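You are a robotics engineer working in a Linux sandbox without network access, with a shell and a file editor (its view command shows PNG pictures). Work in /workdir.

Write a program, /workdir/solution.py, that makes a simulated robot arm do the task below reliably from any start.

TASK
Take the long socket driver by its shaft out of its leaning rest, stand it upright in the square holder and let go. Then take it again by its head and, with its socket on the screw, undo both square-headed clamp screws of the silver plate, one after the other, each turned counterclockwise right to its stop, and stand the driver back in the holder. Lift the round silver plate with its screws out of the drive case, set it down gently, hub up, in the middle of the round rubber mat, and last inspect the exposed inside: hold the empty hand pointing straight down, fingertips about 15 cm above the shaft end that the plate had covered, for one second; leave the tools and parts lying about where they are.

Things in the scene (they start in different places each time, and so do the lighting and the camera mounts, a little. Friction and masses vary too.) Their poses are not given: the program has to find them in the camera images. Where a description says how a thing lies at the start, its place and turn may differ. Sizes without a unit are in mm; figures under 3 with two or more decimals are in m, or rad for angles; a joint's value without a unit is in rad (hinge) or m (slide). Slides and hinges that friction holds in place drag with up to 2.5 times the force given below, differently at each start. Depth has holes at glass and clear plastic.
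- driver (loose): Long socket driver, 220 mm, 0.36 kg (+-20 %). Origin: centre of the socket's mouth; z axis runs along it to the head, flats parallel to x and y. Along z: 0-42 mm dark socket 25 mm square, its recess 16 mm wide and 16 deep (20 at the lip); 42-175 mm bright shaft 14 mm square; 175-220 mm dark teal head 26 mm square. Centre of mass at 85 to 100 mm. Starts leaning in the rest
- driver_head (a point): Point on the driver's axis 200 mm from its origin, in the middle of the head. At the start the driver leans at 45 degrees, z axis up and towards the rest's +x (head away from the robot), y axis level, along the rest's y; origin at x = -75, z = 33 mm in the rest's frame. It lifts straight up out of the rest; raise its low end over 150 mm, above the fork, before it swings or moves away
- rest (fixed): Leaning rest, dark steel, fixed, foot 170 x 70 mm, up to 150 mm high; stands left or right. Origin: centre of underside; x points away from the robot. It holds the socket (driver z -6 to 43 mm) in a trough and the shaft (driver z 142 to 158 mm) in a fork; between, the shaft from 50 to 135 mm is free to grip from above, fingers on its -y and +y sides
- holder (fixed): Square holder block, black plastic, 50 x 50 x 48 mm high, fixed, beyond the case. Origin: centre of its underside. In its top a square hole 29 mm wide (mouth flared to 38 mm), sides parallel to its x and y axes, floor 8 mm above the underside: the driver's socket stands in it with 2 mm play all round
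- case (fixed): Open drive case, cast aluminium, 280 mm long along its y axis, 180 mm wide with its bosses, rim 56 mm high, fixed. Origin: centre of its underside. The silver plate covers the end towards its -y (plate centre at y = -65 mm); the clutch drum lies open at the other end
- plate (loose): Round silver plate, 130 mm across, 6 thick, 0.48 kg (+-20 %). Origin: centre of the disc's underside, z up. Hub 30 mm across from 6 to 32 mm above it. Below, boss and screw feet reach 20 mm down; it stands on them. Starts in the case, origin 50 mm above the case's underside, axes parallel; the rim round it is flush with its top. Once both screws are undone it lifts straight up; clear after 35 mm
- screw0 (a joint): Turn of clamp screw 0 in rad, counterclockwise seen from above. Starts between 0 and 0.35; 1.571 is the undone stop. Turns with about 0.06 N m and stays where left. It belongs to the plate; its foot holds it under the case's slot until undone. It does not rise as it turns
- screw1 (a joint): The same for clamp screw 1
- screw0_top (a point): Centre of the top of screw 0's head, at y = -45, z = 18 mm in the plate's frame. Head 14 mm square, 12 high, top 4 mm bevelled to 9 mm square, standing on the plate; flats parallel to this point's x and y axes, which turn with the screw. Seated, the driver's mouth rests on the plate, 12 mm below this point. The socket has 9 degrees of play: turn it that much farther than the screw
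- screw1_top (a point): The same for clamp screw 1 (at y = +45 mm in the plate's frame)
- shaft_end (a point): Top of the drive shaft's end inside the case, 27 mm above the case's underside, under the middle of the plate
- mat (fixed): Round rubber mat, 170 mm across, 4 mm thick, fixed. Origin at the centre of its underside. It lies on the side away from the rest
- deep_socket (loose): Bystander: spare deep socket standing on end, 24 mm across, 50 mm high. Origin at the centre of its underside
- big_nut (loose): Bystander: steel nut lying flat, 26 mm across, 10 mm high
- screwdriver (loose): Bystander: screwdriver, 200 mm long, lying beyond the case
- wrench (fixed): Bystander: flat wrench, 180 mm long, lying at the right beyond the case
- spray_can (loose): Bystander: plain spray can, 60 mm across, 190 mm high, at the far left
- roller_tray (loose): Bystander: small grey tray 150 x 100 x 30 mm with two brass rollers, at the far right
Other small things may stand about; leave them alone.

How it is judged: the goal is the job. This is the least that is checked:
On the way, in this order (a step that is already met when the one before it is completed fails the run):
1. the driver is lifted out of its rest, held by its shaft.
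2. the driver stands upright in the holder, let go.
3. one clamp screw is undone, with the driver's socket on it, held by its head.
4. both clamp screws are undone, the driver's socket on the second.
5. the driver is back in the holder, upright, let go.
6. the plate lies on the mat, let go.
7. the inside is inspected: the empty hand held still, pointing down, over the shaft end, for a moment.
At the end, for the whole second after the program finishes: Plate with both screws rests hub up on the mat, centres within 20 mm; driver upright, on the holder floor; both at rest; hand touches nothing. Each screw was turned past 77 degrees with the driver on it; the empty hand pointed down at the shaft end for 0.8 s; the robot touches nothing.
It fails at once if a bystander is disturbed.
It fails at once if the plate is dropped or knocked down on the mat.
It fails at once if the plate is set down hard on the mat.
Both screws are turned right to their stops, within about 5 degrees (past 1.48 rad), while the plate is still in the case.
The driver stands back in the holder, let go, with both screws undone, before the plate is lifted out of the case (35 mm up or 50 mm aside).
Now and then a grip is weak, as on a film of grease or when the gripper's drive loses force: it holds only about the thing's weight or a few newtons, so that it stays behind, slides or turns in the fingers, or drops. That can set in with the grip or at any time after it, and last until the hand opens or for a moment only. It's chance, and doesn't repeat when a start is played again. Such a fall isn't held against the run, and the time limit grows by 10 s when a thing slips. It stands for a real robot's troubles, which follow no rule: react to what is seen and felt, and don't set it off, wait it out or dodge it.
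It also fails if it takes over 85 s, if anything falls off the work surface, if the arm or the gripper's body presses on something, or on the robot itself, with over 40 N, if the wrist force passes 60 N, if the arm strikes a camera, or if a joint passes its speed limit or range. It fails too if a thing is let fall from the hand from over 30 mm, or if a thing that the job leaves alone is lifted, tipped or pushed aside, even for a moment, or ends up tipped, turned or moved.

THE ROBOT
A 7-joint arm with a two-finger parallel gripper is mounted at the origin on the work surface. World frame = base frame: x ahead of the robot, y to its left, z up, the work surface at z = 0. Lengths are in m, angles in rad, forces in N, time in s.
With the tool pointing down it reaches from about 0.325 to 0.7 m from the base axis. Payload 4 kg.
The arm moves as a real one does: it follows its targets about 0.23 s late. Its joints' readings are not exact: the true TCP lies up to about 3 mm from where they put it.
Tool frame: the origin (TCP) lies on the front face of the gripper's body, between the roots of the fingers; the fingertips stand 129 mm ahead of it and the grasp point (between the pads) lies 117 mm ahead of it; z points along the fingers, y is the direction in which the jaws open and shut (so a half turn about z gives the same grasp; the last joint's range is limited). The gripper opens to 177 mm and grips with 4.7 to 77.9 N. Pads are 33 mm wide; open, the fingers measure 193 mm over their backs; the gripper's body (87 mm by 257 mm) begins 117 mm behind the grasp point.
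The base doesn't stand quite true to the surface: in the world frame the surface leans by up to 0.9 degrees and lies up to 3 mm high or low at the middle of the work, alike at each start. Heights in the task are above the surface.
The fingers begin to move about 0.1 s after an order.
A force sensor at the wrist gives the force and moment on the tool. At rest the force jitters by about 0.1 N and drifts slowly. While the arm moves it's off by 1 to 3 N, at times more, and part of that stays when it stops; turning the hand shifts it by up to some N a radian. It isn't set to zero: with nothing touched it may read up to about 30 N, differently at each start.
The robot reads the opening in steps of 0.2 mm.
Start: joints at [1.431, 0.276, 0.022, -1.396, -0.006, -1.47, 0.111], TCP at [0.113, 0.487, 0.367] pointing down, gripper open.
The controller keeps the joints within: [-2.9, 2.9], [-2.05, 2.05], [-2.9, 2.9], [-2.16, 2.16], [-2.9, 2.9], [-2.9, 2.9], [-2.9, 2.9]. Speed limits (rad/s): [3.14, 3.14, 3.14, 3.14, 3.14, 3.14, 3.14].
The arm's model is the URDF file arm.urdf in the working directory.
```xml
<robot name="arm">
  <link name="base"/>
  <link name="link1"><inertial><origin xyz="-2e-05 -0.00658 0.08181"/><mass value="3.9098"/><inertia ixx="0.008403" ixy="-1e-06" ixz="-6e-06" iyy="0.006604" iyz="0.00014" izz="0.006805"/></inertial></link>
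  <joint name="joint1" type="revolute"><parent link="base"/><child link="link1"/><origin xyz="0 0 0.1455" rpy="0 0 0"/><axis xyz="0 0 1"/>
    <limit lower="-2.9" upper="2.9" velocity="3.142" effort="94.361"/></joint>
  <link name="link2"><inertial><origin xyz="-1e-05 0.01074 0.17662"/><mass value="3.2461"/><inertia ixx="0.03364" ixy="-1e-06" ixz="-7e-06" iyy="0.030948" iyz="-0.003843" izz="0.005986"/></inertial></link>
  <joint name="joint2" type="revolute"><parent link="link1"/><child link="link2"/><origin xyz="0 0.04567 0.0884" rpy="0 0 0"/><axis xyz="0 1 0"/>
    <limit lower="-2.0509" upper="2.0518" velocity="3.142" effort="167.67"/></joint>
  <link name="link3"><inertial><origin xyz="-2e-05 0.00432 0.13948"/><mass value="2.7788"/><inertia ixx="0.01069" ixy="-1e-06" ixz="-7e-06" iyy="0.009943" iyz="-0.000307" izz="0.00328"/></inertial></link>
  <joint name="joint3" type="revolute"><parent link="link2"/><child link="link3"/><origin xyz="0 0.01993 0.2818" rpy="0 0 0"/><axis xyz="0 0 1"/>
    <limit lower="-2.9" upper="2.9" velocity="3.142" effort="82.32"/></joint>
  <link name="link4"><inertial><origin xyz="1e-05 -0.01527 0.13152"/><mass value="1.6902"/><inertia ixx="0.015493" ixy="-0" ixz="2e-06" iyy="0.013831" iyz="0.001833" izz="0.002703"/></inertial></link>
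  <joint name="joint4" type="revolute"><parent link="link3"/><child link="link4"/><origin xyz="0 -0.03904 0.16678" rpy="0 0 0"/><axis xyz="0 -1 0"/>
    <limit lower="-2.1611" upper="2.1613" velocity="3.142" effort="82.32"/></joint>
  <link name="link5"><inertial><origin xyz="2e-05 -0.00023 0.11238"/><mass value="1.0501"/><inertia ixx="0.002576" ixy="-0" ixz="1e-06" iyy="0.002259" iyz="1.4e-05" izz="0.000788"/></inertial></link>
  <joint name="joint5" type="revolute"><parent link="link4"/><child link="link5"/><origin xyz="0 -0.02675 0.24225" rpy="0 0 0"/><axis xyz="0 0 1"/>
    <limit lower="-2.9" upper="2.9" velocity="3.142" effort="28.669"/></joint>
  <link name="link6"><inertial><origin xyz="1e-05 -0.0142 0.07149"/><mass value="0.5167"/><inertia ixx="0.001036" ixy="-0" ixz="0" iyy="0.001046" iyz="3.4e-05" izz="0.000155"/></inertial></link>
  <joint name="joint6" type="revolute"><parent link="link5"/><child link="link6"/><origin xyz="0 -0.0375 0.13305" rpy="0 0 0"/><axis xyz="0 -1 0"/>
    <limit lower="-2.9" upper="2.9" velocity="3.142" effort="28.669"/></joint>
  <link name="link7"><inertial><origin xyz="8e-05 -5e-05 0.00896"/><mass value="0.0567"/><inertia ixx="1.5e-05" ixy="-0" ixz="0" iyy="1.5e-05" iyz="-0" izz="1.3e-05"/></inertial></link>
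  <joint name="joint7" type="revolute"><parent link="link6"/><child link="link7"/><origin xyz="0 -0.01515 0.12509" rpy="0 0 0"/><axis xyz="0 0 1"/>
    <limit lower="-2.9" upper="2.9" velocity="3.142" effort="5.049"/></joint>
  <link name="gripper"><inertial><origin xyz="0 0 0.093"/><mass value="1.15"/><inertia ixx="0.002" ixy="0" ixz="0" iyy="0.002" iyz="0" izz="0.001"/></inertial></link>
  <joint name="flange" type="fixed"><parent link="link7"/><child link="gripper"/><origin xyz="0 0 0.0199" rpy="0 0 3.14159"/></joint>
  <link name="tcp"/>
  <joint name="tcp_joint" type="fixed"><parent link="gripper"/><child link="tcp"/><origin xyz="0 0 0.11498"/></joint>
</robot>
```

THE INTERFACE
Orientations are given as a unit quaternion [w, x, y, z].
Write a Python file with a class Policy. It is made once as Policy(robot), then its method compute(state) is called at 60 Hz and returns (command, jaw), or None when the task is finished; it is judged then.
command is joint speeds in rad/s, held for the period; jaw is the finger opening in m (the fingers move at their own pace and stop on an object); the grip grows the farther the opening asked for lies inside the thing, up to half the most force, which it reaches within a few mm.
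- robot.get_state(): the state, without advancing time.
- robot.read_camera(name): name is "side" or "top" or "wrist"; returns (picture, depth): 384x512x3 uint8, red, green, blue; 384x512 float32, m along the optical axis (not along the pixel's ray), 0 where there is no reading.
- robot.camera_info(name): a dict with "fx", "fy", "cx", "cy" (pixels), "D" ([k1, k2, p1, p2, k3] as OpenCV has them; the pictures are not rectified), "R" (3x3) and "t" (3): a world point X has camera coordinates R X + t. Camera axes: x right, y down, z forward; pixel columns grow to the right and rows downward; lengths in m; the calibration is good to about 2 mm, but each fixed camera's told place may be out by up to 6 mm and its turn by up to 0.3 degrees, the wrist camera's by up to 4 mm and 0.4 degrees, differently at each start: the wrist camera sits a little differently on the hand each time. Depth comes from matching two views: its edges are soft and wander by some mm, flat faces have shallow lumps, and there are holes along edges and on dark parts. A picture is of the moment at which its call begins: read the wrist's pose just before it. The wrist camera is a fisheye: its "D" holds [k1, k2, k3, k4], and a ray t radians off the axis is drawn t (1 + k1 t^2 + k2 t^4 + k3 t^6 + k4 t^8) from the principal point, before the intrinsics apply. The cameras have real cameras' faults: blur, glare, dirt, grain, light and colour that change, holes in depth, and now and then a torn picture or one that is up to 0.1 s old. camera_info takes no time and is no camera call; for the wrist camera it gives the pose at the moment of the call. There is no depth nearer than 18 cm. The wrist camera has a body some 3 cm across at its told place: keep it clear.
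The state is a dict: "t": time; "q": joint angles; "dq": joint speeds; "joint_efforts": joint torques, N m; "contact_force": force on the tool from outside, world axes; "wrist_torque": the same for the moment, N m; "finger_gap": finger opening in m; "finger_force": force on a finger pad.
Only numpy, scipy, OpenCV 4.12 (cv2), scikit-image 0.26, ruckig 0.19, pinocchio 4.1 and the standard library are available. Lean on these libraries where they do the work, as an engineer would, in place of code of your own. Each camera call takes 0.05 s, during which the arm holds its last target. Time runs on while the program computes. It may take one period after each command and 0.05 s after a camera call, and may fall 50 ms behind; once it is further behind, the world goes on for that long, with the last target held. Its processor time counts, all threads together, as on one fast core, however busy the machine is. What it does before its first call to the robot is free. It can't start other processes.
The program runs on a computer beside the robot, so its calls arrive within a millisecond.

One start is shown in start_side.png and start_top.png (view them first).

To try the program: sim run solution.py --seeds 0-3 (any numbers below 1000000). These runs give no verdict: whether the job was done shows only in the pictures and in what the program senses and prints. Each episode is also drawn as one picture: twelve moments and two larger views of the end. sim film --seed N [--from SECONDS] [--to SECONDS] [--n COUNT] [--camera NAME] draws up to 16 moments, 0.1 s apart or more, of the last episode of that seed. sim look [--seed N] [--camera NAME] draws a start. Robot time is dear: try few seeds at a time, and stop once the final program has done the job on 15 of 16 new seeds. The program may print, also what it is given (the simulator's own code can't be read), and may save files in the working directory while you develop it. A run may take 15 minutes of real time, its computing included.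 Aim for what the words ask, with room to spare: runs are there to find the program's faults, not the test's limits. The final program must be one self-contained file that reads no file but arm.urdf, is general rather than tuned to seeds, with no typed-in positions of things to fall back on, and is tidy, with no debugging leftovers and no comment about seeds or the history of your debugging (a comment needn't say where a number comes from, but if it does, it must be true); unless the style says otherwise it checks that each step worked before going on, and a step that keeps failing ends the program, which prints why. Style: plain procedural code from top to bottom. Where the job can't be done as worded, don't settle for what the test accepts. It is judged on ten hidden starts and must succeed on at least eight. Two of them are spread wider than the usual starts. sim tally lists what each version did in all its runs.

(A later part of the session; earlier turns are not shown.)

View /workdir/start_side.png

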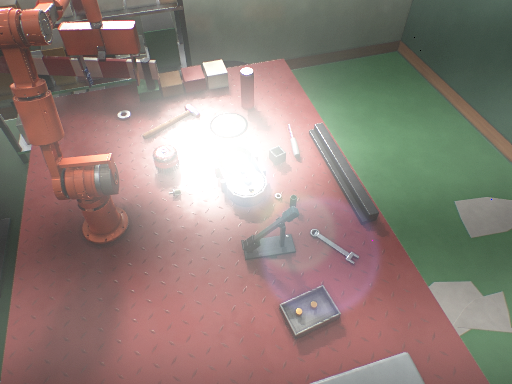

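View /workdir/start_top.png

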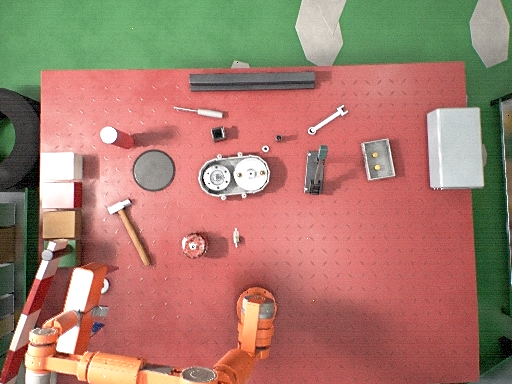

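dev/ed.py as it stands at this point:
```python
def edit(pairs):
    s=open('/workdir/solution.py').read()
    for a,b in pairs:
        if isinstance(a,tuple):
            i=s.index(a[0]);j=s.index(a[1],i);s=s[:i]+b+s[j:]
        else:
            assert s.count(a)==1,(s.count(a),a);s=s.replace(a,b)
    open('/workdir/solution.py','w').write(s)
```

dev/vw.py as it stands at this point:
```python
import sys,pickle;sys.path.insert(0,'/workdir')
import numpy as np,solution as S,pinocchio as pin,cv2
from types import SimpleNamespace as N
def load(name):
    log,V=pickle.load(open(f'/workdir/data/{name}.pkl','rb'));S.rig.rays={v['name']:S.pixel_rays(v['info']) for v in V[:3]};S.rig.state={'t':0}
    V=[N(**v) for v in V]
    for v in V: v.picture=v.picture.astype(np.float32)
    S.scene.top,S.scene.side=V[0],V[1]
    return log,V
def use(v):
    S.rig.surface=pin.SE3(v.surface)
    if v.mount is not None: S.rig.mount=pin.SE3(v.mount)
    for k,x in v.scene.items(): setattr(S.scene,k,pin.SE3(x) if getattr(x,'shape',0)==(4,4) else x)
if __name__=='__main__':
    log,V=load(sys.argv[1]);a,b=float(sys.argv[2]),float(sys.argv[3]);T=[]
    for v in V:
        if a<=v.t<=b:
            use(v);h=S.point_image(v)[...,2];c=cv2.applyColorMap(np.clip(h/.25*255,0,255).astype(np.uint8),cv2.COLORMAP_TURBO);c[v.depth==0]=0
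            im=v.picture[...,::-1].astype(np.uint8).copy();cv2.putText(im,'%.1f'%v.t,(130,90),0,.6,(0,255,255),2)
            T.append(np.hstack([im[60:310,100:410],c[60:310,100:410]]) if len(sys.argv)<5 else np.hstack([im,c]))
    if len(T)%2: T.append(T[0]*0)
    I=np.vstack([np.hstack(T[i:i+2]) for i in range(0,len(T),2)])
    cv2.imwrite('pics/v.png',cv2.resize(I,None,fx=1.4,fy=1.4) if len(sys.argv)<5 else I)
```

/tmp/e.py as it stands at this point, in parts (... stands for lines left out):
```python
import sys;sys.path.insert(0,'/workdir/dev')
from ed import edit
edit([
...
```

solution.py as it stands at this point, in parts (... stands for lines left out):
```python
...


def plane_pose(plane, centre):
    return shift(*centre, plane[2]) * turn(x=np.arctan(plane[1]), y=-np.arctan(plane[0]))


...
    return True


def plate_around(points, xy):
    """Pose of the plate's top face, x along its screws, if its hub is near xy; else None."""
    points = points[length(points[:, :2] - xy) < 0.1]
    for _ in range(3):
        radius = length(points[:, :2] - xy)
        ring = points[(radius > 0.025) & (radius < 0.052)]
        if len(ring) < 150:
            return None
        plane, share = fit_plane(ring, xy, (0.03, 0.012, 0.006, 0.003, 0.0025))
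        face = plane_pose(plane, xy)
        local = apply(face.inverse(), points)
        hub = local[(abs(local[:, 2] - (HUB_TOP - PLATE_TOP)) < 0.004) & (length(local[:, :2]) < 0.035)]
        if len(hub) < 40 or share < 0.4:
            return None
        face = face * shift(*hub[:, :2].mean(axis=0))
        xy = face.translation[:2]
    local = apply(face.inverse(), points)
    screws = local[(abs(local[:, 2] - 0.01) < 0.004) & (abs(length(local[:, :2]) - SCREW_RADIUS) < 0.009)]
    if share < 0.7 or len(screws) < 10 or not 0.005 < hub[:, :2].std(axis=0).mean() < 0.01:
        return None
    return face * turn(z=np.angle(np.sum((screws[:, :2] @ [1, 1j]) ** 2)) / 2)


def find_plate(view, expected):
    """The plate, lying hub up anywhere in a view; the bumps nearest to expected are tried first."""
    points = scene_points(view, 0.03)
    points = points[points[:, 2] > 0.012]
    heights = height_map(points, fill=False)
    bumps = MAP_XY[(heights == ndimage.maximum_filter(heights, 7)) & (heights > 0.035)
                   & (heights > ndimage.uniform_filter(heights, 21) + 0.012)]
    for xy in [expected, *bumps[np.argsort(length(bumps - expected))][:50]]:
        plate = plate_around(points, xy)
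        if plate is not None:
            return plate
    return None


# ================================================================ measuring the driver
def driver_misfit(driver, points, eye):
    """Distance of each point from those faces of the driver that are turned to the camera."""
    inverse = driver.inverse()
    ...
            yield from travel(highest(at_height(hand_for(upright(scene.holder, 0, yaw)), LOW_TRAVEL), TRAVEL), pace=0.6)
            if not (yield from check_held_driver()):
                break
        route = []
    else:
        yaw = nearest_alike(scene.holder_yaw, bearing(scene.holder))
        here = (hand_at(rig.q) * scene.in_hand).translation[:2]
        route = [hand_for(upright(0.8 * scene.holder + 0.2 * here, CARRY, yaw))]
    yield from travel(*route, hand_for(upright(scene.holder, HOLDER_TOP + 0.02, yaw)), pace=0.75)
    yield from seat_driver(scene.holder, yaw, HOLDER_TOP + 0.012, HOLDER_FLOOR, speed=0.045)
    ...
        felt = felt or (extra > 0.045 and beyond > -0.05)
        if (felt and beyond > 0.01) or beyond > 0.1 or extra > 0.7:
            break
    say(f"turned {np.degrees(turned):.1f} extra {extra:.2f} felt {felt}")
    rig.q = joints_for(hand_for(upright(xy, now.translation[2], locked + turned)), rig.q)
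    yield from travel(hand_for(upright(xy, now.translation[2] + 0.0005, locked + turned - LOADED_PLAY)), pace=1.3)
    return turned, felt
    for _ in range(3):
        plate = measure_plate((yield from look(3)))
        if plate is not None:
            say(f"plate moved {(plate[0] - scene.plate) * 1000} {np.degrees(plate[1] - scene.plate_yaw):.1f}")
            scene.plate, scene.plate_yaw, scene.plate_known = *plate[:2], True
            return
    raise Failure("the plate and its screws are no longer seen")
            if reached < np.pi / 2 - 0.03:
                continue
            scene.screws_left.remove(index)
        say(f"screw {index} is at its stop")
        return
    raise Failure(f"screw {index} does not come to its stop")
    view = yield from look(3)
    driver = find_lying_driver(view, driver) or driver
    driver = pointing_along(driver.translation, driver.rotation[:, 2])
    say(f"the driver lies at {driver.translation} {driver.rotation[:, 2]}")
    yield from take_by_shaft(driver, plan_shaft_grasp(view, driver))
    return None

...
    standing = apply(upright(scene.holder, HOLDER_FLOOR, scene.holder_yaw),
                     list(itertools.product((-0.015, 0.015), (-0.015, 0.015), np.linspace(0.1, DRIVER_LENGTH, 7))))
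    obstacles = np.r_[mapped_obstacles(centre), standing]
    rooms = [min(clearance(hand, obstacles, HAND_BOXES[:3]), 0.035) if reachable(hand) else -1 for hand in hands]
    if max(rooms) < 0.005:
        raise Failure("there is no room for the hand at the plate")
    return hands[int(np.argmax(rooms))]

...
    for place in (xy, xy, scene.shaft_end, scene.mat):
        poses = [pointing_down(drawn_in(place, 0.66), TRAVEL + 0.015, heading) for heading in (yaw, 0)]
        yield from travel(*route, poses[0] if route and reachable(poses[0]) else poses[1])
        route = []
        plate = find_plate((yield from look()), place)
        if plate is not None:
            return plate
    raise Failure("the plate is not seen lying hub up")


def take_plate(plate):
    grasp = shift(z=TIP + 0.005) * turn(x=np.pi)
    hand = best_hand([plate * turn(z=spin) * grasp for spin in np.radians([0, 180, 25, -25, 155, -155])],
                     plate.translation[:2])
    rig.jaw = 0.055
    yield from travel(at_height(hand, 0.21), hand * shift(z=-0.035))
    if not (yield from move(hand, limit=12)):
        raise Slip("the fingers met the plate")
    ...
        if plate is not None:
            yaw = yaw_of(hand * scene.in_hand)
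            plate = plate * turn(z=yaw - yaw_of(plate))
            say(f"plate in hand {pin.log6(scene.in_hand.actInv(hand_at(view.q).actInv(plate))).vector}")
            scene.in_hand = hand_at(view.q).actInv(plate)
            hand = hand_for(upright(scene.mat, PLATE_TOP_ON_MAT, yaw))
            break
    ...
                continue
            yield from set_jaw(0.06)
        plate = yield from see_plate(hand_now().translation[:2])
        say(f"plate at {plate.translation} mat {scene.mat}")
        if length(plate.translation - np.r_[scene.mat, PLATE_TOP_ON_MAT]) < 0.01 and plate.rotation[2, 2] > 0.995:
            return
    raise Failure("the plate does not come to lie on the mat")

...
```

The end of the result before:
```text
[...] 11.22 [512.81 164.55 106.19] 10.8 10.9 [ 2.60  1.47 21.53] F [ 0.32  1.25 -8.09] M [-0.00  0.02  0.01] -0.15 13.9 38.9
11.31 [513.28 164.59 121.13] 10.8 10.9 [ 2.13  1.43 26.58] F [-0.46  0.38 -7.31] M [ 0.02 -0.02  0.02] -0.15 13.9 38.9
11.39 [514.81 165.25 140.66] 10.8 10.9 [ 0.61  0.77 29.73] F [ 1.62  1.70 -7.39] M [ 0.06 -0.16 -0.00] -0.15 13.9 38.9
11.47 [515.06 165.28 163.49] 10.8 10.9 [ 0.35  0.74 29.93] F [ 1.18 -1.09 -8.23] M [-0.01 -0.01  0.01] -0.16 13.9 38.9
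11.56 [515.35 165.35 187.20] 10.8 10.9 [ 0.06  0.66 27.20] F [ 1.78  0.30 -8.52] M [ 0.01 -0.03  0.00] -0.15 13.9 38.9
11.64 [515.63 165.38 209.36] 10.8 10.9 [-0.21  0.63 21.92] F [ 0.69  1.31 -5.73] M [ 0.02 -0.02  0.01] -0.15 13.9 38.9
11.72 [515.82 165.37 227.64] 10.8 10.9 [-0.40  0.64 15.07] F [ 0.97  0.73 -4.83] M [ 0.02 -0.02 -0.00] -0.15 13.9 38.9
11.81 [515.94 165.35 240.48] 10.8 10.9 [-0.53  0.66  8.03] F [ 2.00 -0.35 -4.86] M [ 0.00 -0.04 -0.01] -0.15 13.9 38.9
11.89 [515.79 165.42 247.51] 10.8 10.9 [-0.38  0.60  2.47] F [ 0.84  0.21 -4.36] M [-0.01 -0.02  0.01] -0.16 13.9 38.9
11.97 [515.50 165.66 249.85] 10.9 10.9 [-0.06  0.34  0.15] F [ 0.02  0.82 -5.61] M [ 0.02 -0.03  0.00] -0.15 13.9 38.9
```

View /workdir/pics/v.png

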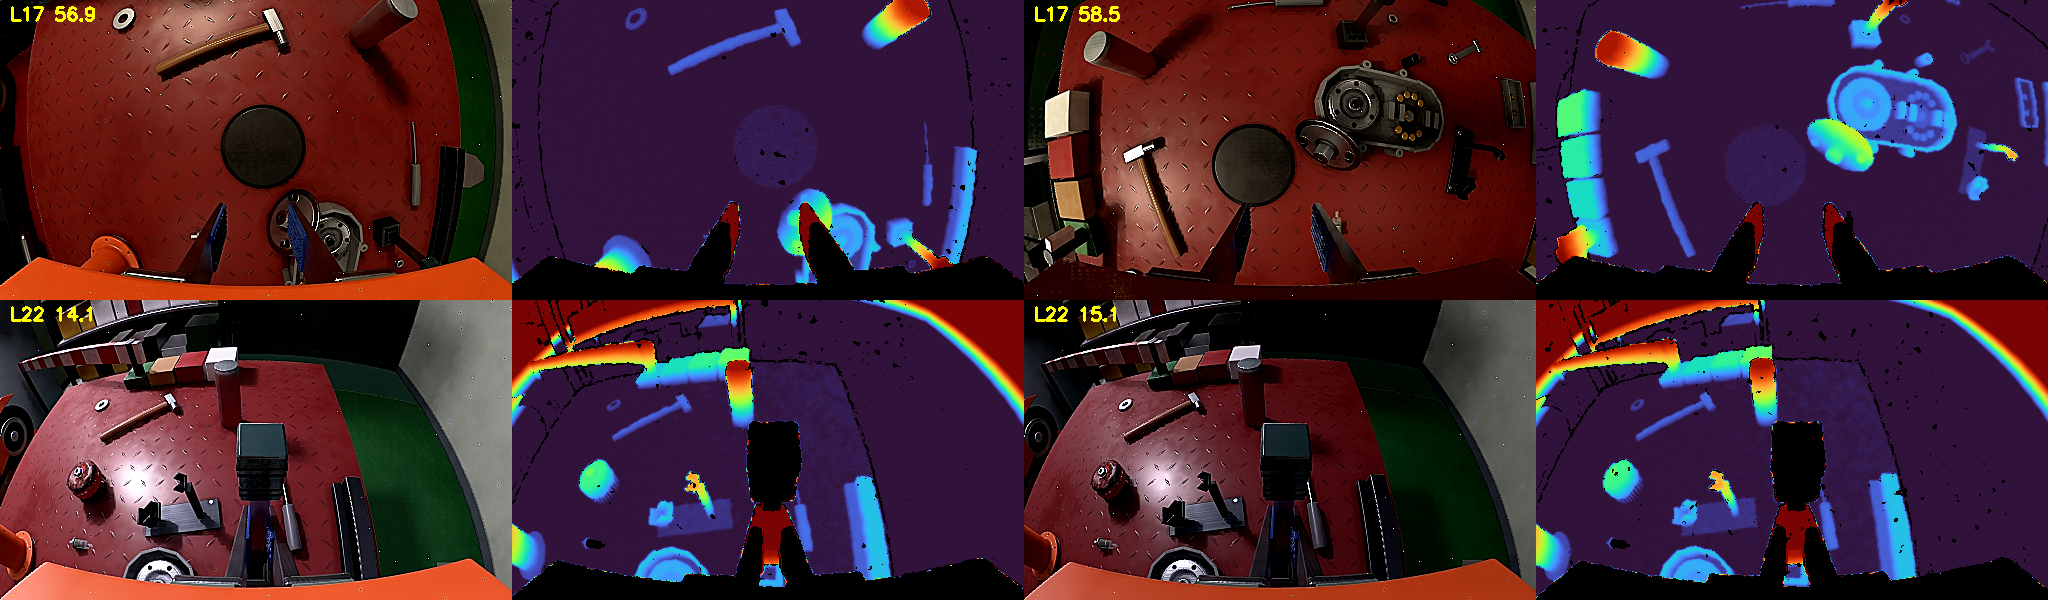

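```bash
cd /workdir; cat > /tmp/e.py <<'E'
import sys;sys.path.insert(0,'/workdir/dev')
from ed import edit
edit([
("    return shift(*centre, plane[2]) * turn(x=np.arctan(plane[1]), y=-np.arctan(plane[0]))",
"    slope = length(plane[:2]) + 1e-12\n    return shift(*centre, plane[2]) * turn(*np.array([plane[1], -plane[0]]) * np.arctan(slope) / slope)"),
(("def plate_around(","# ================================================================ measuring the driver"),'''def plate_around(points, xy):
    """Pose of the plate's top face, x along its screws, if its hub is near xy; else None."""
    points = points[length(points[:, :2] - xy) < 0.1]
    ring = points[length(points[:, :2] - xy) < 0.04]
    for _ in range(4):
        if len(ring) < 150:
            return None
        plane, share = fit_plane(ring, xy, (0.06, 0.015, 0.008, 0.005, 0.003, 0.0025))
        face = plane_pose(plane, xy)
        local = apply(face.inverse(), points)
        hub = local[(abs(local[:, 2] - (HUB_TOP - PLATE_TOP)) < 0.004) & (length(local[:, :2]) < 0.035)]
        if len(hub) < 30 or share < 0.3:
            return None
        face = face * shift(*hub[:, :2].mean(axis=0))
        xy, local = face.translation[:2], apply(face.inverse(), points)
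        radius = length(local[:, :2])
        ring = points[(radius > 0.025) & (radius < 0.055) & (abs(local[:, 2]) < 0.03)]
    on_face = local[(abs(local[:, 2]) < 0.003) & (radius > 0.025) & (radius < 0.06)]
    around = np.mean(np.histogram(np.arctan2(on_face[:, 1], on_face[:, 0]), 12, (-np.pi, np.pi))[0] > 5)
    screws = local[(abs(local[:, 2] - 0.01) < 0.004) & (abs(radius - SCREW_RADIUS) < 0.009)]
    if share < 0.7 or around < 0.45 or len(screws) < 10 or not 0.005 < hub[:, :2].std(axis=0).mean() < 0.01:
        return None
    return face * turn(z=np.angle(np.sum((screws[:, :2] @ [1, 1j]) ** 2)) / 2)


def find_plate(view, expected):
    """The plate, lying hub up in a view: near expected, or where things are new since the start."""
    points = scene_points(view, 0.03)
    points = points[points[:, 2] > 0.012]
    risen = ndimage.uniform_filter(1.0 * (height_map(points, fill=False) > scene.heights + 0.008), 15)
    places = MAP_XY[::4, ::4][risen[::4, ::4] > 0.4]
    for xy in [expected, *places[np.argsort(-risen[::4, ::4][risen[::4, ::4] > 0.4])][:40], scene.shaft_end]:
        plate = plate_around(points, xy)
        if plate is not None:
            return plate
    return None


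'''),
("        route = []\n        plate = find_plate((yield from look()), place)\n        if plate is not None:\n            return plate\n",
"        plate = find_plate((yield from look()), place)\n        if plate is not None:\n            return plate\n        route = []\n        yield from set_jaw(0.15)\n"),
(("    grasp = shift(z=TIP + 0.005) * turn(x=np.pi)","    rig.jaw = 0.055"),'''    hands = [plate * turn(z=spin) * shift(z=TIP + 0.005 + 0.014 * abs(lean)) * turn(y=lean) * turn(x=np.pi)
             for lean in np.radians([0, 22, -22]) for spin in np.radians([0, 180, 25, -25, 155, -155])]
    hand = best_hand(hands, plate.translation[:2])
'''),
("""    rooms = [min(clearance(hand, obstacles, HAND_BOXES[:3]), 0.035) if reachable(hand) else -1 for hand in hands]
    if max(rooms) < 0.005:
""","""    rooms = []
    for hand in hands:
        rooms.append(clearance(hand, obstacles, HAND_BOXES[:3]) if reachable(hand) else 0)
        if rooms[-1] > 0.03:
            break
    if max(rooms) < 0.005:
"""),
("    yield from travel(at_height(hand, 0.21), hand * shift(z=-0.035))","    yield from travel(highest(hand * shift(z=-0.035), 0.21), hand * shift(z=-0.035))"),
('''    say(f"turned {np.degrees(turned):.1f} extra {extra:.2f} felt {felt}")\n''',''),
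('''            say(f"plate moved {(plate[0] - scene.plate) * 1000} {np.degrees(plate[1] - scene.plate_yaw):.1f}")\n''',''),
('''            say(f"plate in hand {pin.log6(scene.in_hand.actInv(hand_at(view.q).actInv(plate))).vector}")\n''',''),
('''        say(f"plate at {plate.translation} mat {scene.mat}")\n''',''),
('''    say(f"the driver lies at {driver.translation} {driver.rotation[:, 2]}")\n''','    say("found the driver again")\n'),
("""        if length(plate.translation - np.r_[scene.mat, PLATE_TOP_ON_MAT]) < 0.01 and plate.rotation[2, 2] > 0.995:
""","""        off = length(plate.translation - np.r_[scene.mat, PLATE_TOP_ON_MAT])
        if off < 0.01 and plate.rotation[2, 2] > 0.995:
            say(f"the plate lies {off * 1000:.0f} mm from the middle of the mat")
"""),
('''        say(f"screw {index} is at its stop")''','''        say(f"screw {index} is at its stop, as {'felt' if felt else 'seen'}, the driver at {np.degrees(turned):.0f} degrees")'''),
])
E
python /tmp/e.py; python - <<'E'
import sys,time;sys.path.insert(0,'/workdir/dev')
from vw import *
from solution import *
np.set_printoptions(precision=3,suppress=True)
for n in (17,21,22,23,13,14,15,16,18,19,20,9):
    log,V=load(f'L{n}');print(n,end=' ')
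    for v in V[:-1]:
        if v.t>40 and (v.gap>.05 or .028<v.gap<.031):
            use(v);t=time.time();p=find_plate(v,hand_at(v.q).translation[:2]) if v.gap>.05 else plate_around(scene_points(v),hand_at(v.q).translation[:2])
            print('%.0f:'%v.t,p and (p.translation,int(np.degrees(np.arccos(p.rotation[2,2])))),round(time.time()-t,2),end=' | ')
    print()
E
cat solution.py
```

```text
17 48: (array([ 0.516, -0.07 ,  0.056]), 0) 0.03 | 50: (array([ 0.516, -0.072,  0.056]), 0) 0.03 | 57: (array([0.438, 0.116, 0.06 ]), 61) 0.02 | 59: (array([0.441, 0.116, 0.064]), 61) 0.03 | 60: None 0.02 | 
21 41: None 0.02 | 42: (array([ 0.488, -0.078,  0.056]), 0) 0.02 | 49: (array([0.408, 0.242, 0.024]), 0) 0.02 | 54: (array([0.39 , 0.396, 0.061]), 0) 0.03 | 58: (array([0.388, 0.395, 0.028]), 0) 0.02 | 
22 41: None 0.02 | 43: (array([ 0.522, -0.123,  0.056]), 0) 0.03 | 50: (array([ 0.41 , -0.373,  0.031]), 0) 0.02 | 
23 41: None 0.02 | 42: (array([0.523, 0.016, 0.057]), 0) 0.03 | 49: (array([0.494, 0.098, 0.066]), 9) 0.02 | 54: (array([0.377, 0.28 , 0.06 ]), 2) 0.03 | 58: (array([0.374, 0.28 , 0.029]), 0) 0.02 | 
13 41: (array([ 0.446, -0.094,  0.056]), 0) 0.02 | 42: (array([ 0.445, -0.095,  0.057]), 0) 0.02 | 49: (array([ 0.48 , -0.379,  0.059]), 0) 0.03 | 52: (array([ 0.479, -0.378,  0.032]), 0) 0.02 | 54: None 0.02 | 
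14 42: (array([ 0.532, -0.023,  0.056]), 0) 0.02 | 43: (array([ 0.532, -0.025,  0.057]), 0) 0.02 | 49: (array([0.601, 0.366, 0.059]), 0) 0.03 | 53: (array([0.599, 0.368, 0.029]), 0) 0.02 | 55: None 0.02 | 
15 44: None 0.02 | 46: (array([ 0.409, -0.123,  0.056]), 0) 0.02 | 52: (array([0.567, 0.19 , 0.06 ]), 0) 0.03 | 56: (array([0.564, 0.189, 0.029]), 0) 0.02 | 57: None 0.05 | 
16 41: None 0.02 | 42: (array([ 0.506, -0.029,  0.057]), 0) 0.02 | 49: (array([0.601, 0.334, 0.059]), 0) 0.03 | 52: (array([0.601, 0.334, 0.029]), 0) 0.02 | 54: (array([0.602, 0.33 , 0.031]), 0) 0.02 | 
18 42: None 0.02 | 43: (array([0.512, 0.001, 0.056]), 0) 0.02 | 50: (array([ 0.371, -0.351,  0.06 ]), 0) 0.03 | 53: (array([ 0.371, -0.351,  0.031]), 0) 0.02 | 55: None 0.02 | 
19 42: None 0.02 | 43: (array([ 0.465, -0.146,  0.056]), 0) 0.02 | 50: (array([0.556, 0.283, 0.06 ]), 0) 0.03 | 53: (array([0.555, 0.283, 0.028]), 0) 0.02 | 55: None 0.02 | 
20 45: (array([ 0.459, -0.031,  0.056]), 0) 0.02 | 46: (array([ 0.458, -0.033,  0.056]), 0) 0.02 | 52: (array([ 0.404, -0.211,  0.06 ]), 0) 0.03 | 56: (array([ 0.402, -0.209,  0.029]), 0) 0.02 | 57: (array([ 0.402, -0.208,  0.028]), 0) 0.02 | 
9 54: None 0.02 | 56: (array([ 0.522, -0.006,  0.057]), 0) 0.03 | 62: (array([0.589, 0.341, 0.059]), 0) 0.03 | 66: (array([0.589, 0.34 , 0.029]), 0) 0.02 | 68: (array([0.59 , 0.335, 0.03 ]), 0) 0.03 | 
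"""Undo the clamp screws of a drive case with a socket driver and lift its plate out.

The top camera gives rough places and the wrist camera's depth exact ones. Poses are in a frame
that lies in the work surface; a hand pose has its origin at the grasp point. Every function that
takes time is a generator that yields one joint target per control period.
"""
import itertools
import os
from types import SimpleNamespace

import cv2
import numpy as np
import pinocchio as pin
from scipy import ndimage, optimize
from scipy.interpolate import CubicSpline

cv2.setNumThreads(1)

# The robot
DT = 1 / 60
LEAD = 0.14                     # s by which the targets run ahead, against the arm's lag
START_Q = np.array([1.431, 0.276, 0.022, -1.396, -0.006, -1.47, 0.111])
Q_LIMIT = np.array([2.9, 2.05, 2.9, 2.16, 2.9, 2.9, 2.9])
JOINT_SPEED = 2.2
GRASP = pin.SE3(np.eye(3), np.array([0, 0, 0.117]))
TIP = 0.012                     # fingertips beyond the grasp point
TIP_OUTLINE = 0.0057            # where their outline ends in a depth picture, whose edges are worn
FIRM_GRIP = 35.0                # N on a pad
HAND_BOXES = [((-0.044, -0.129, -0.24), (0.044, 0.129, -0.117)),    # gripper's body
              ((0.0, -0.025, -0.24), (0.11, 0.025, -0.185)),        # camera
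              ((-0.065, -0.065, -0.45), (0.065, 0.065, -0.24)),     # wrist
              ((-0.017, -0.042, -0.117), (0.017, 0.042, -0.04))]    # fingers' roots
FINGERTIP_BOX = ((-0.017, -0.026, -0.04), (0.017, 0.026, TIP))
TRAVEL = 0.25                   # hand height that clears everything but a standing driver
LOW_TRAVEL = 0.17               # hand height at which a driver held by its shaft clears the holder
LOOKOUT = 0.31                  # hand height that clears a driver standing on the plate

# The parts
DRIVER_BOXES = [(0.0125, 0.0, 0.042), (0.007, 0.042, 0.175), (0.013, 0.175, 0.220)]  # half width, from, to
DRIVER_LENGTH, SHAFT_WIDTH, HEAD_WIDTH, HUB_WIDTH = 0.220, 0.014, 0.026, 0.030
SHAFT_GRIP, HEAD_GRIP = 0.097, 0.194
SHAFT_OPENING = 0.036
REST_MOUTH, REST_TOP = 0.033, 0.150     # heights of the socket's mouth in the rest, and of its fork
HOLDER_TOP, HOLDER_FLOOR = 0.048, 0.008
PLATE_TOP, SCREW_TOP, HUB_TOP = 0.056, 0.068, 0.082
PLATE_TOP_ON_MAT = 0.030
SCREW_RADIUS = 0.045
LOADED_PLAY = np.radians(15)    # the socket's 9 degrees of play, and the give of socket and pads
PRESS = 19.0                    # N on the plate while a screw is turned
MAT_RADIUS = 0.085
SHAFT_END = 0.027
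CARRY = 0.105                   # height of the socket's mouth over the case

# The map of the work area
CELL = 0.004
MAP_XY = np.mgrid[0.15:0.9:CELL, -0.64:0.64:CELL].transpose(1, 2, 0)

URDF = os.path.join(os.path.dirname(os.path.abspath(__file__)), "arm.urdf")
MODEL = pin.buildModelFromUrdf(URDF if os.path.exists(URDF) else "arm.urdf")
DATA = MODEL.createData()
TCP = MODEL.getFrameId("tcp")

rig = SimpleNamespace()         # the robot, its latest state and its calibration
scene = SimpleNamespace()       # where the things were found, and how far the job has got


class Failure(Exception):
    """The job cannot go on."""


class Slip(Exception):
    """The thing is not in the hand as it should be: it has to be found or measured again."""


def say(text):
    print(f"{rig.state['t']:5.1f} s  {text}")


# ================================================================ geometry
def shift(x=0.0, y=0.0, z=0.0):
    return pin.SE3(np.eye(3), np.array([x, y, z], float))


def turn(x=0.0, y=0.0, z=0.0):
    return pin.SE3(pin.exp3(np.array([x, y, z], float)), np.zeros(3))


def upright(xy, z, yaw):
    return shift(*xy, z) * turn(z=yaw)


def pointing_down(xy, z, yaw):
    return upright(xy, z, yaw) * turn(x=np.pi)


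def pointing_along(origin, axis):
    """The pose at origin whose z runs along axis and whose y is level."""
    return shift(*origin) * turn(z=np.arctan2(axis[1], axis[0])) * turn(y=np.arccos(np.clip(axis[2], -1, 1)))


def at_height(pose, z):
    return shift(z=z - pose.translation[2]) * pose


def apply(pose, points):
    return np.asarray(points) @ pose.rotation.T + pose.translation


def yaw_of(pose):
    return np.arctan2(pose.rotation[1, 0], pose.rotation[0, 0])


def bearing(xy):
    return np.arctan2(xy[1], xy[0])


def drawn_in(xy, farthest):
    """A place on the same bearing from which the wrist camera overlooks xy, with the hand up high."""
    return xy * np.clip(length(xy) - 0.04, 0.4, farthest) / length(xy)


def nearest_alike(angle, wanted, period=np.pi / 2):
    """The angle nearest to wanted that differs from angle by whole periods."""
    return wanted + (angle - wanted + period / 2) % period - period / 2


def length(vectors):
    return np.linalg.norm(vectors, axis=-1)


def hand_at(q):
    pin.framesForwardKinematics(MODEL, DATA, q)
    return rig.surface.actInv(DATA.oMf[TCP] * GRASP)


def hand_now():
    return hand_at(rig.state["q"])


def hand_for(thing):
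    """The hand pose that brings the held thing to a pose."""
    return thing * scene.in_hand.inverse()


def joints_for(hand, q):
    """Joint angles near q for a hand pose, joint 3 left as it is; None if there are none."""
    goal = rig.surface * hand * GRASP.inverse()
    q = q.copy()
    for _ in range(40):
        jac = pin.computeFrameJacobian(MODEL, DATA, q, TCP, pin.LOCAL_WORLD_ALIGNED)
        tcp = pin.updateFramePlacement(MODEL, DATA, TCP)
        error = np.r_[goal.translation - tcp.translation, pin.log3(goal.rotation @ tcp.rotation.T)]
        if np.abs(error).max() < 1e-6:
            return q if np.all(np.abs(q) < Q_LIMIT - 0.03) else None
        jac[:, 2] = 0
        change = jac.T @ np.linalg.solve(jac @ jac.T + 1e-6 * np.eye(6), error)
        q += change / max(1, np.abs(change).max() / 0.3)
    return None


def easy_joints(hand):
    """Joint angles for a pose with elbow and wrist well off their limits; None if there are none."""
    base = bearing(hand.translation)
    yaw = bearing(hand.rotation[:, 1]) + np.pi / 2
    q = joints_for(hand, np.r_[base, START_Q[1:6], nearest_alike(base - yaw, 0, 2 * np.pi)])
    if q is not None and -2.11 < q[3] < -0.4 and q[5] < -0.3 and np.abs(q).max() < 2.75:
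        return q
    return None


def reachable(*hands):
    return all(easy_joints(hand) is not None for hand in hands)


def clearance(hand, obstacles, boxes=HAND_BOXES):
    """Least distance of the hand from obstacle points as it comes straight down to a pose."""
    least = np.inf
    for above in (0, 0.03, 0.07):
        local = apply((shift(z=above) * hand).inverse(), obstacles)
        for low, high in boxes:
            least = min(least, length(local - np.clip(local, low, high)).min(initial=np.inf))
    return least


# ================================================================ motion
def step(q):
    """Take one period to go to q, and notice if the held thing has left the fingers."""
    if q is None:
        raise Failure("the hand is at the end of its reach")
    yield q
    if rig.held and rig.state["finger_gap"] < rig.held - 0.005:
        rig.held = None
        raise Slip("it slid out of the fingers")


def wait(seconds):
    for _ in range(round(seconds / DT)):
        yield from step(rig.q)


def force(samples=3):
    return np.mean([state["contact_force"] for state in rig.recent[-samples:]], axis=0)


def twist_torque():
    """Torque with which the last joint turns the hand counterclockwise, its own friction included."""
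    return -np.mean([state["joint_efforts"][6] for state in rig.recent[-3:]])


def grip_is_weak():
    return max(state["finger_force"] for state in rig.recent[-3:]) < FIRM_GRIP


def ease(u):
    u = np.clip(u, 0, 1)
    return u ** 3 * (10 - 15 * u + 6 * u * u)


def plan_leg(q, goal, pace):
    """Joint path, and its time, along a straight line; high up the joints may go their own way."""
    start = hand_at(q)
    way, spin = goal.translation - start.translation, pin.log3(goal.rotation @ start.rotation.T)
    shares = np.linspace(0, 1, 13)
    path = [q]
    for share in shares[1:]:
        if path[-1] is not None:
            between = pin.SE3(pin.exp3(share * spin) @ start.rotation, start.translation + share * way)
            path.append(joints_for(between, path[-1]))
    easy = easy_joints(goal)
    if easy is not None and min(start.translation[2], goal.translation[2]) > 0.2:
        if path[-1] is None or np.abs(path[-1] - easy).max() > 0.1:
            path = np.linspace(q, easy, len(shares))
    if path[-1] is None:
        raise Failure(f"the hand cannot reach {goal.translation.round(3)}")
    spline = CubicSpline(shares, np.array(path) - q)
    fastest = np.abs(spline(ease(shares), 1) * (30 * (shares * (1 - shares)) ** 2)[:, None]).max()
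    return spline, max((0.25 + 1.6 * length(way) ** 0.6) / pace, (0.25 + 0.6 * length(spin) ** 0.8) / max(pace, 0.85),
                       fastest / JOINT_SPEED)


def plan(poses, pace):
    """Joint targets, one per period, through poses, with the corners rounded."""
    q, legs, end, previous = rig.q, [], 0.0, 0.0
    for pose in poses:
        spline, span = plan_leg(q, pose, pace)
        begin = end - 0.4 * min(span, previous)
        legs.append((spline, begin, span))
        q, end, previous = q + spline(1), begin + span, span
    times = np.arange(DT, end + DT, DT)
    return rig.q + sum(spline(ease((times - begin) / span)) for spline, begin, span in legs)


def move(*poses, pace=1.0, limit=25.0, stop=lambda: False):
    """Move the hand through poses; False if limit newtons, or stop, ended the move early."""
    tare = force()
    for q in plan(poses, pace):
        yield from step(q)
        if length(force() - tare) > limit or stop():
            rig.q = rig.state["q"]
            return False
    return True


def travel(*poses, pace=1.0):
    """Move through poses that should be free; back off upwards if they are not."""
    if not (yield from move(*poses, pace=pace)):
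        yield from move(shift(z=0.03) * hand_at(rig.q), limit=np.inf)
        raise Slip("the hand or its load met something on the way")


def set_jaw(opening):
    """Open or shut the fingers and wait until they stand still."""
    rig.held, rig.jaw = None, opening
    yield from wait(0.3)
    for _ in range(60):
        if abs(rig.recent[-1]["finger_gap"] - rig.recent[-4]["finger_gap"]) < 0.0005:
            break
        yield from step(rig.q)


def grip(width):
    yield from set_jaw(0)
    if not width - 0.003 < rig.state["finger_gap"] < 1.45 * width:
        raise Slip("the fingers did not close on it")
    rig.held = width


def lift(height, pace):
    """Lift the held thing straight up; put it back if it sticks, or the grip weakens at the start."""
    start = hand_at(rig.q)

    def fails_early():
        return grip_is_weak() and hand_now().translation[2] < start.translation[2] + 0.03

    if not (yield from move(shift(z=height) * start, pace=pace, limit=22, stop=fails_early)):
        reason = "the grip is weak" if grip_is_weak() else "it sticks"
        yield from wait(0.1)
        yield from move(start, limit=12 if grip_is_weak() else 40)
        rig.held = None
        raise Slip(reason)


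def lower_until_contact(depth, speed, give):
    """Lower the hand by at most depth, giving way sideways; True if its load then stands on something."""
    tare = rig.free_force = force(6)
    hand = hand_at(rig.q)
    floor, rate = hand.translation[2] - depth, 0.0
    while hand.translation[2] > floor:
        felt = force() - tare
        if felt[2] > 7 or length(felt) > 20:
            rig.q = joints_for(at_height(hand, hand_now().translation[2]), rig.q)
            yield from wait(0.1)
            return True
        side = felt[:2] * max(0, 1 - 2.0 / (length(felt[:2]) + 1e-9))
        rate = min(rate + 0.25 * DT, speed if hand.translation[2] > floor + 0.014 else min(speed, 0.018))
        hand = shift(*(give * side * DT), -rate * DT) * hand
        yield from step(joints_for(hand, rig.q))
    return False


def highest(hand, height):
    """A hand pose raised as near to height as the arm can reach."""
    raised = (at_height(hand, z) for z in np.arange(height, hand.translation[2], -0.01))
    return next((pose for pose in raised if reachable(pose)), hand)


def back_away(height):
    """The route that draws the open fingers back and then rises towards height."""
    clear = hand_at(rig.q) * shift(z=-0.05)
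    if joints_for(clear, rig.q) is None:
        clear = hand_at(rig.q)
    return [clear, highest(clear, height)] if clear.translation[2] < height - 0.005 else [clear]


# ================================================================ cameras
def intrinsics(info):
    return np.array([[info["fx"], 0, info["cx"]], [0, info["fy"], info["cy"]], [0, 0, 1]])
< truncated lines 350-1062 >
...[]
    else:
        yaw = nearest_alike(scene.holder_yaw, bearing(scene.holder))
        here = (hand_at(rig.q) * scene.in_hand).translation[:2]
        route = [hand_for(upright(0.8 * scene.holder + 0.2 * here, CARRY, yaw))]
    yield from travel(*route, hand_for(upright(scene.holder, HOLDER_TOP + 0.02, yaw)), pace=0.75)
    yield from seat_driver(scene.holder, yaw, HOLDER_TOP + 0.012, HOLDER_FLOOR, speed=0.045)
    yield from set_jaw(0.06)
    scene.stood = True
    say("stood the driver in the holder")


# ================================================================ the job: driver by its head
def head_grasp():
    """The hand relative to the driver; it leans outwards if the holder is too far to reach otherwise."""
    yaw = nearest_alike(scene.holder_yaw, bearing(scene.holder))
    for lean in np.radians([0, 4, 8, 12, 16, 20]):
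        grasp = shift(z=HEAD_GRIP) * turn(y=-lean) * turn(x=np.pi)
        if reachable(upright(scene.holder, 0.08, yaw) * grasp):
            return grasp
    raise Failure("the holder is out of reach")


def see_standing_driver(xy, floor, yaw):
    """Hover over the driver's head and check that it stands there; its pose."""
    yaw = nearest_alike(yaw, bearing(xy))
    hover = upright(xy, floor + 0.058, yaw) * head_grasp()
    rig.jaw = 0.12
    yield from travel(*back_away(hover.translation[2]), hover)
    for _ in range(2):
        driver = find_standing_driver((yield from look()), xy, floor)
        if driver is not None:
            return upright(driver.translation[:2], floor, nearest_alike(yaw_of(driver), yaw))
    raise Slip("the driver does not stand where it should")


def take_by_head(driver):
    rig.jaw = 0.05
    scene.in_hand = head_grasp().inverse()
    if not (yield from move(hand_for(driver), limit=12)):
        raise Slip("the fingers met the driver's head")
    yield from wait(0.1)
    yield from grip(HEAD_WIDTH)
    yield from lift(0.062, pace=0.75)
    say("holding the driver by its head")


def holds_head_well():
    """Whether the grip is firm and the driver, seated on a screw, sits straight in the fingers."""
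    off = head_grasp() * scene.in_hand
    return (not grip_is_weak() and length(apply(off, [0, 0, HEAD_GRIP]) - [0, 0, HEAD_GRIP]) < 0.006
            and length(pin.log3(off.rotation)) < 0.12
            and (hand_now() * scene.in_hand).translation[2] > PLATE_TOP - 0.004)


def renew_grip():
    """With the driver standing on a screw, open the fingers and take its head afresh."""
    say("taking a fresh grip")
    yield from check_held_driver()
    driver = hand_now() * scene.in_hand
    yield from set_jaw(0.045)
    scene.in_hand = head_grasp().inverse()
    yield from travel(hand_for(upright(driver.translation[:2], PLATE_TOP, yaw_of(driver))))
    yield from grip(HEAD_WIDTH)


def turn_to_stop(index, locked):
    """Turn the seated driver up to its screw's stop. Returns the driver's turn, and if the stop was felt.

    locked is the driver's yaw at the screw's zero. The plate is loose and turns along beyond the stop,
    which shows as a small step in the torque; so the driver presses it down and creeps at the end.
    """
    driver = hand_at(rig.q) * scene.in_hand
    xy, seat = driver.translation[:2], (hand_now() * scene.in_hand).translation[2]
    angle = nearest_alike(yaw_of(driver) - locked, 1.0, 2 * np.pi)
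    sink, rate, torques, felt = 0.0, 0.0, [], False
    while True:
        rate += np.clip((0.27 if angle > np.pi / 2 - 0.1 else 1.4) - rate, -5 * DT, 5 * DT)
        angle += rate * DT
        sink = np.clip(sink + 0.0012 * DT * (PRESS - (force() - rig.free_force)[2]), -0.003, 0.006)
        yield from step(joints_for(hand_for(upright(xy, seat - sink, locked + angle)), rig.q))
        now = hand_now() * scene.in_hand
        turned = nearest_alike(yaw_of(now) - locked, 1.0, 2 * np.pi)
        if grip_is_weak() or rig.state["finger_gap"] > HEAD_WIDTH + 0.002 or now.translation[2] < seat - 0.004:
            felt = False
            break
        scene.screw_turns[index] = np.clip(turned - LOADED_PLAY, scene.screw_turns[index], np.pi / 2)
        torques.append(twist_torque())
        extra = torques[-1] - np.median(torques[-30:])
        beyond = turned - LOADED_PLAY - np.pi / 2
        felt = felt or (extra > 0.045 and beyond > -0.05)
        if (felt and beyond > 0.01) or beyond > 0.1 or extra > 0.7:
            break
    rig.q = joints_for(hand_for(upright(xy, now.translation[2], locked + turned)), rig.q)
    yield from travel(hand_for(upright(xy, now.translation[2] + 0.0005, locked + turned - LOADED_PLAY)), pace=1.3)
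    return turned, felt


def measure_plate_again():
    """With the driver held by its head, look past it at the plate, which may have moved in the case."""
    beside = 2 * screw_place(scene.plate, scene.plate_yaw, 1) - scene.plate
    yield from travel(hand_for(upright(beside, CARRY, scene.plate_yaw - np.pi / 2)), pace=0.75)
    for _ in range(3):
        plate = measure_plate((yield from look(3)))
        if plate is not None:
            scene.plate, scene.plate_yaw, scene.plate_known = *plate[:2], True
            return
    raise Failure("the plate and its screws are no longer seen")


def undo_screw(index):
    """With the driver held by its head, seat its socket on a screw, turn that to its stop and lift off."""
    for _ in range(3):
        if not scene.plate_known:
            yield from measure_plate_again()
        place = screw_place(scene.plate, scene.plate_yaw, index)
        locked = scene.plate_yaw - np.pi / 2
        yaw = locked + scene.screw_turns[index]
        yield from travel(hand_for(upright(place, CARRY, yaw)), hand_for(upright(place, SCREW_TOP + 0.012, yaw)), pace=0.7)
        yield from seat_driver(place, yaw, SCREW_TOP + 0.004, PLATE_TOP, speed=0.03)
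        for _ in range(3):
            if not holds_head_well():
                yield from renew_grip()
            turned, felt = yield from turn_to_stop(index, locked)
            if felt or holds_head_well():
                break
        if felt:
            scene.screws_left.remove(index)
        yield from lift(CARRY - PLATE_TOP, pace=0.75)
        if not felt:
            yield from measure_plate_again()
            reached = locked + turned - LOADED_PLAY - (scene.plate_yaw - np.pi / 2)
            scene.screw_turns[index] = min(reached, np.pi / 2)
            if reached < np.pi / 2 - 0.03:
                continue
            scene.screws_left.remove(index)
        say(f"screw {index} is at its stop, as {'felt' if felt else 'seen'}, the driver at {np.degrees(turned):.0f} degrees")
        return
    raise Failure(f"screw {index} does not come to its stop")


def recover_driver():
    """Let go and find the driver. Returns where it stands, or None once it is held by its shaft."""
    last = hand_now().translation[:2]
    yield from set_jaw(rig.state["finger_gap"] + 0.022)
    route = back_away(LOOKOUT)
    for xy in (last, scene.plate, scene.rest, scene.plate - (scene.rest - scene.plate) * [0, 1]):
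        xy = drawn_in(xy, 0.56)
        yield from travel(*route, pointing_down(xy, LOOKOUT, bearing(xy)))
        yield from set_jaw(0.13)
        view, route = (yield from look()), []
        stand = find_driver_stand(view)
        if stand is not None:
            return stand
        driver = find_lying_driver(view, scene.in_rest)
        if driver is not None:
            break
    else:
        raise Failure("the driver is lost")
    xy = drawn_in(apply(driver, [0, 0, DRIVER_LENGTH / 2])[:2], 0.64)
    yield from travel(pointing_down(xy, TRAVEL, bearing(xy)))
    view = yield from look(3)
    driver = find_lying_driver(view, driver) or driver
    driver = pointing_along(driver.translation, driver.rotation[:, 2])
    say("found the driver again")
    yield from take_by_shaft(driver, plan_shaft_grasp(view, driver))
    return None


def undo_screws():
    """All the work with the driver, picked up again from wherever a slip leaves it."""
    scene.screws_left, scene.stood, scene.plate_known, scene.in_rest = [1, 0], False, True, None
    in_holder = (scene.holder, HOLDER_FLOOR, scene.holder_yaw)
    for _ in range(6):
        try:
            if rig.held:
                stands = None
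                yield from check_held_driver()
            else:
                stands = yield from (recover_driver() if scene.in_rest else take_from_rest())
            while True:
                if stands is None:
                    yield from stand_in_holder()
                    stands = in_holder
                driver = yield from see_standing_driver(*stands)
                if stands[1] == HOLDER_FLOOR:
                    scene.stood = True
                    if not scene.screws_left:
                        return
                yield from take_by_head(driver)
                while scene.stood and scene.screws_left:
                    yield from undo_screw(scene.screws_left[0])
                stands = None
        except Slip as reason:
            say(f"slip of the driver: {reason}")
            scene.plate_known = False
    raise Failure("the driver keeps slipping")


# ================================================================ the job: plate
def best_hand(hands, centre):
    """The first reachable hand pose with ample room around it, or else the roomiest."""
    standing = apply(upright(scene.holder, HOLDER_FLOOR, scene.holder_yaw),
                     list(itertools.product((-0.015, 0.015), (-0.015, 0.015), np.linspace(0.1, DRIVER_LENGTH, 7))))
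    obstacles = np.r_[mapped_obstacles(centre), standing]
    rooms = []
    for hand in hands:
        rooms.append(clearance(hand, obstacles, HAND_BOXES[:3]) if reachable(hand) else 0)
        if rooms[-1] > 0.03:
            break
    if max(rooms) < 0.005:
        raise Failure("there is no room for the hand at the plate")
    return hands[int(np.argmax(rooms))]


def see_plate(xy):
    """Look down on a place, then on the case and the mat, until the plate is seen."""
    route, yaw = back_away(TRAVEL), yaw_of(hand_at(rig.q))
    for place in (xy, xy, scene.shaft_end, scene.mat):
        poses = [pointing_down(drawn_in(place, 0.66), TRAVEL + 0.015, heading) for heading in (yaw, 0)]
        yield from travel(*route, poses[0] if route and reachable(poses[0]) else poses[1])
        plate = find_plate((yield from look()), place)
        if plate is not None:
            return plate
        route = []
        yield from set_jaw(0.15)
    raise Failure("the plate is not seen lying hub up")


def take_plate(plate):
    hands = [plate * turn(z=spin) * shift(z=TIP + 0.005 + 0.014 * abs(lean)) * turn(y=lean) * turn(x=np.pi)
             for lean in np.radians([0, 22, -22]) for spin in np.radians([0, 180, 25, -25, 155, -155])]
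    hand = best_hand(hands, plate.translation[:2])
    rig.jaw = 0.055
    yield from travel(highest(hand * shift(z=-0.035), 0.21), hand * shift(z=-0.035))
    if not (yield from move(hand, limit=12)):
        raise Slip("the fingers met the plate")
    yield from wait(0.1)
    yield from grip(HUB_WIDTH)
    scene.in_hand = hand_now().actInv(plate)
    if length(plate.translation - np.r_[scene.shaft_end, PLATE_TOP]) < 0.008:
        square = nearest_alike(scene.case_yaw + np.pi / 2, yaw_of(plate), np.pi)
        yield from move(hand_for(upright(scene.shaft_end, plate.translation[2] + 0.001, square)), limit=15)
    yield from lift(max(0.15 - hand.translation[2], 0.05), pace=0.6)
    say("holding the plate")


def set_plate_on_mat():
    start = yaw_of(hand_at(rig.q) * scene.in_hand)
    spins = np.radians([0, 20, -20, 40, -40, 60, -60, 80, -80])
    hand = best_hand([hand_for(upright(scene.mat, PLATE_TOP_ON_MAT, start + spin)) for spin in spins], scene.mat)
    yield from travel(at_height(hand, hand_at(rig.q).translation[2]), shift(z=0.03) * hand, pace=0.65)
    for _ in range(2):
        view = yield from look()
        plate = plate_around(scene_points(view), hand.translation[:2])
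        if plate is not None:
            yaw = yaw_of(hand * scene.in_hand)
            plate = plate * turn(z=yaw - yaw_of(plate))
            scene.in_hand = hand_at(view.q).actInv(plate)
            hand = hand_for(upright(scene.mat, PLATE_TOP_ON_MAT, yaw))
            break
    yield from move(shift(z=0.009) * hand, pace=0.7, limit=8)
    yield from wait(0.15)
    if not (yield from lower_until_contact(0.025, speed=0.012, give=0)):
        raise Failure("the plate does not meet the mat")
    yield from set_jaw(0.07)
    say("set the plate down")


def move_plate():
    """Bring the plate from the case to the mat, picking it up again from wherever a slip leaves it."""
    rig.jaw = 0.12
    place = scene.plate
    for _ in range(3):
        yield from travel(pointing_down(place, TRAVEL + 0.015, 0))
        view = yield from look()
        scene.mat = find_mat(view)
        if scene.mat is not None:
            break
        place = scene.plate - [0, 0.2 * np.sign(scene.rest[1] - scene.plate[1])]
    else:
        raise Failure("the mat is not seen")
    plate = find_plate(view, scene.plate) or (yield from see_plate(scene.plate))
    for _ in range(5):
        try:
            if not rig.held:
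                yield from take_plate(plate)
            yield from set_plate_on_mat()
        except Slip as reason:
            say(f"slip of the plate: {reason}")
            if rig.held:
                continue
            yield from set_jaw(0.06)
        plate = yield from see_plate(hand_now().translation[:2])
        off = length(plate.translation - np.r_[scene.mat, PLATE_TOP_ON_MAT])
        if off < 0.01 and plate.rotation[2, 2] > 0.995:
            say(f"the plate lies {off * 1000:.0f} mm from the middle of the mat")
            return
    raise Failure("the plate does not come to lie on the mat")


def inspect():
    over = pointing_down(scene.shaft_end, SHAFT_END + 0.15 + TIP, yaw_of(hand_at(rig.q)))
    if not reachable(over):
        over = pointing_down(scene.shaft_end, SHAFT_END + 0.15 + TIP, 0)
    yield from travel(at_height(over, TRAVEL + 0.015), over)
    yield from look()
    yield from wait(1.3)
    say("inspected the inside of the case")


def job():
    try:
        yield from survey()
        yield from undo_screws()
        yield from move_plate()
        yield from inspect()
    except (Failure, Slip) as reason:
        say(f"stopped: {reason}")


class Policy:
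    def __init__(self, robot):
        rig.robot, rig.rays, rig.recent = robot, {}, []
        rig.surface = pin.SE3.Identity()
        rig.q, rig.sent = START_Q.copy(), START_Q.copy()
        rig.jaw, rig.held = 0.177, None
        self.steps = job()

    def compute(self, state):
        rig.state = state
        rig.recent = rig.recent[-11:] + [state]
        q = next(self.steps, None)
        if q is None:
            return None
        speeds = np.clip((q + LEAD * (q - rig.q) / DT - rig.sent) / DT, -2.8, 2.8)
        rig.q, rig.sent = q, rig.sent + speeds * DT
        return speeds, rig.jaw
```

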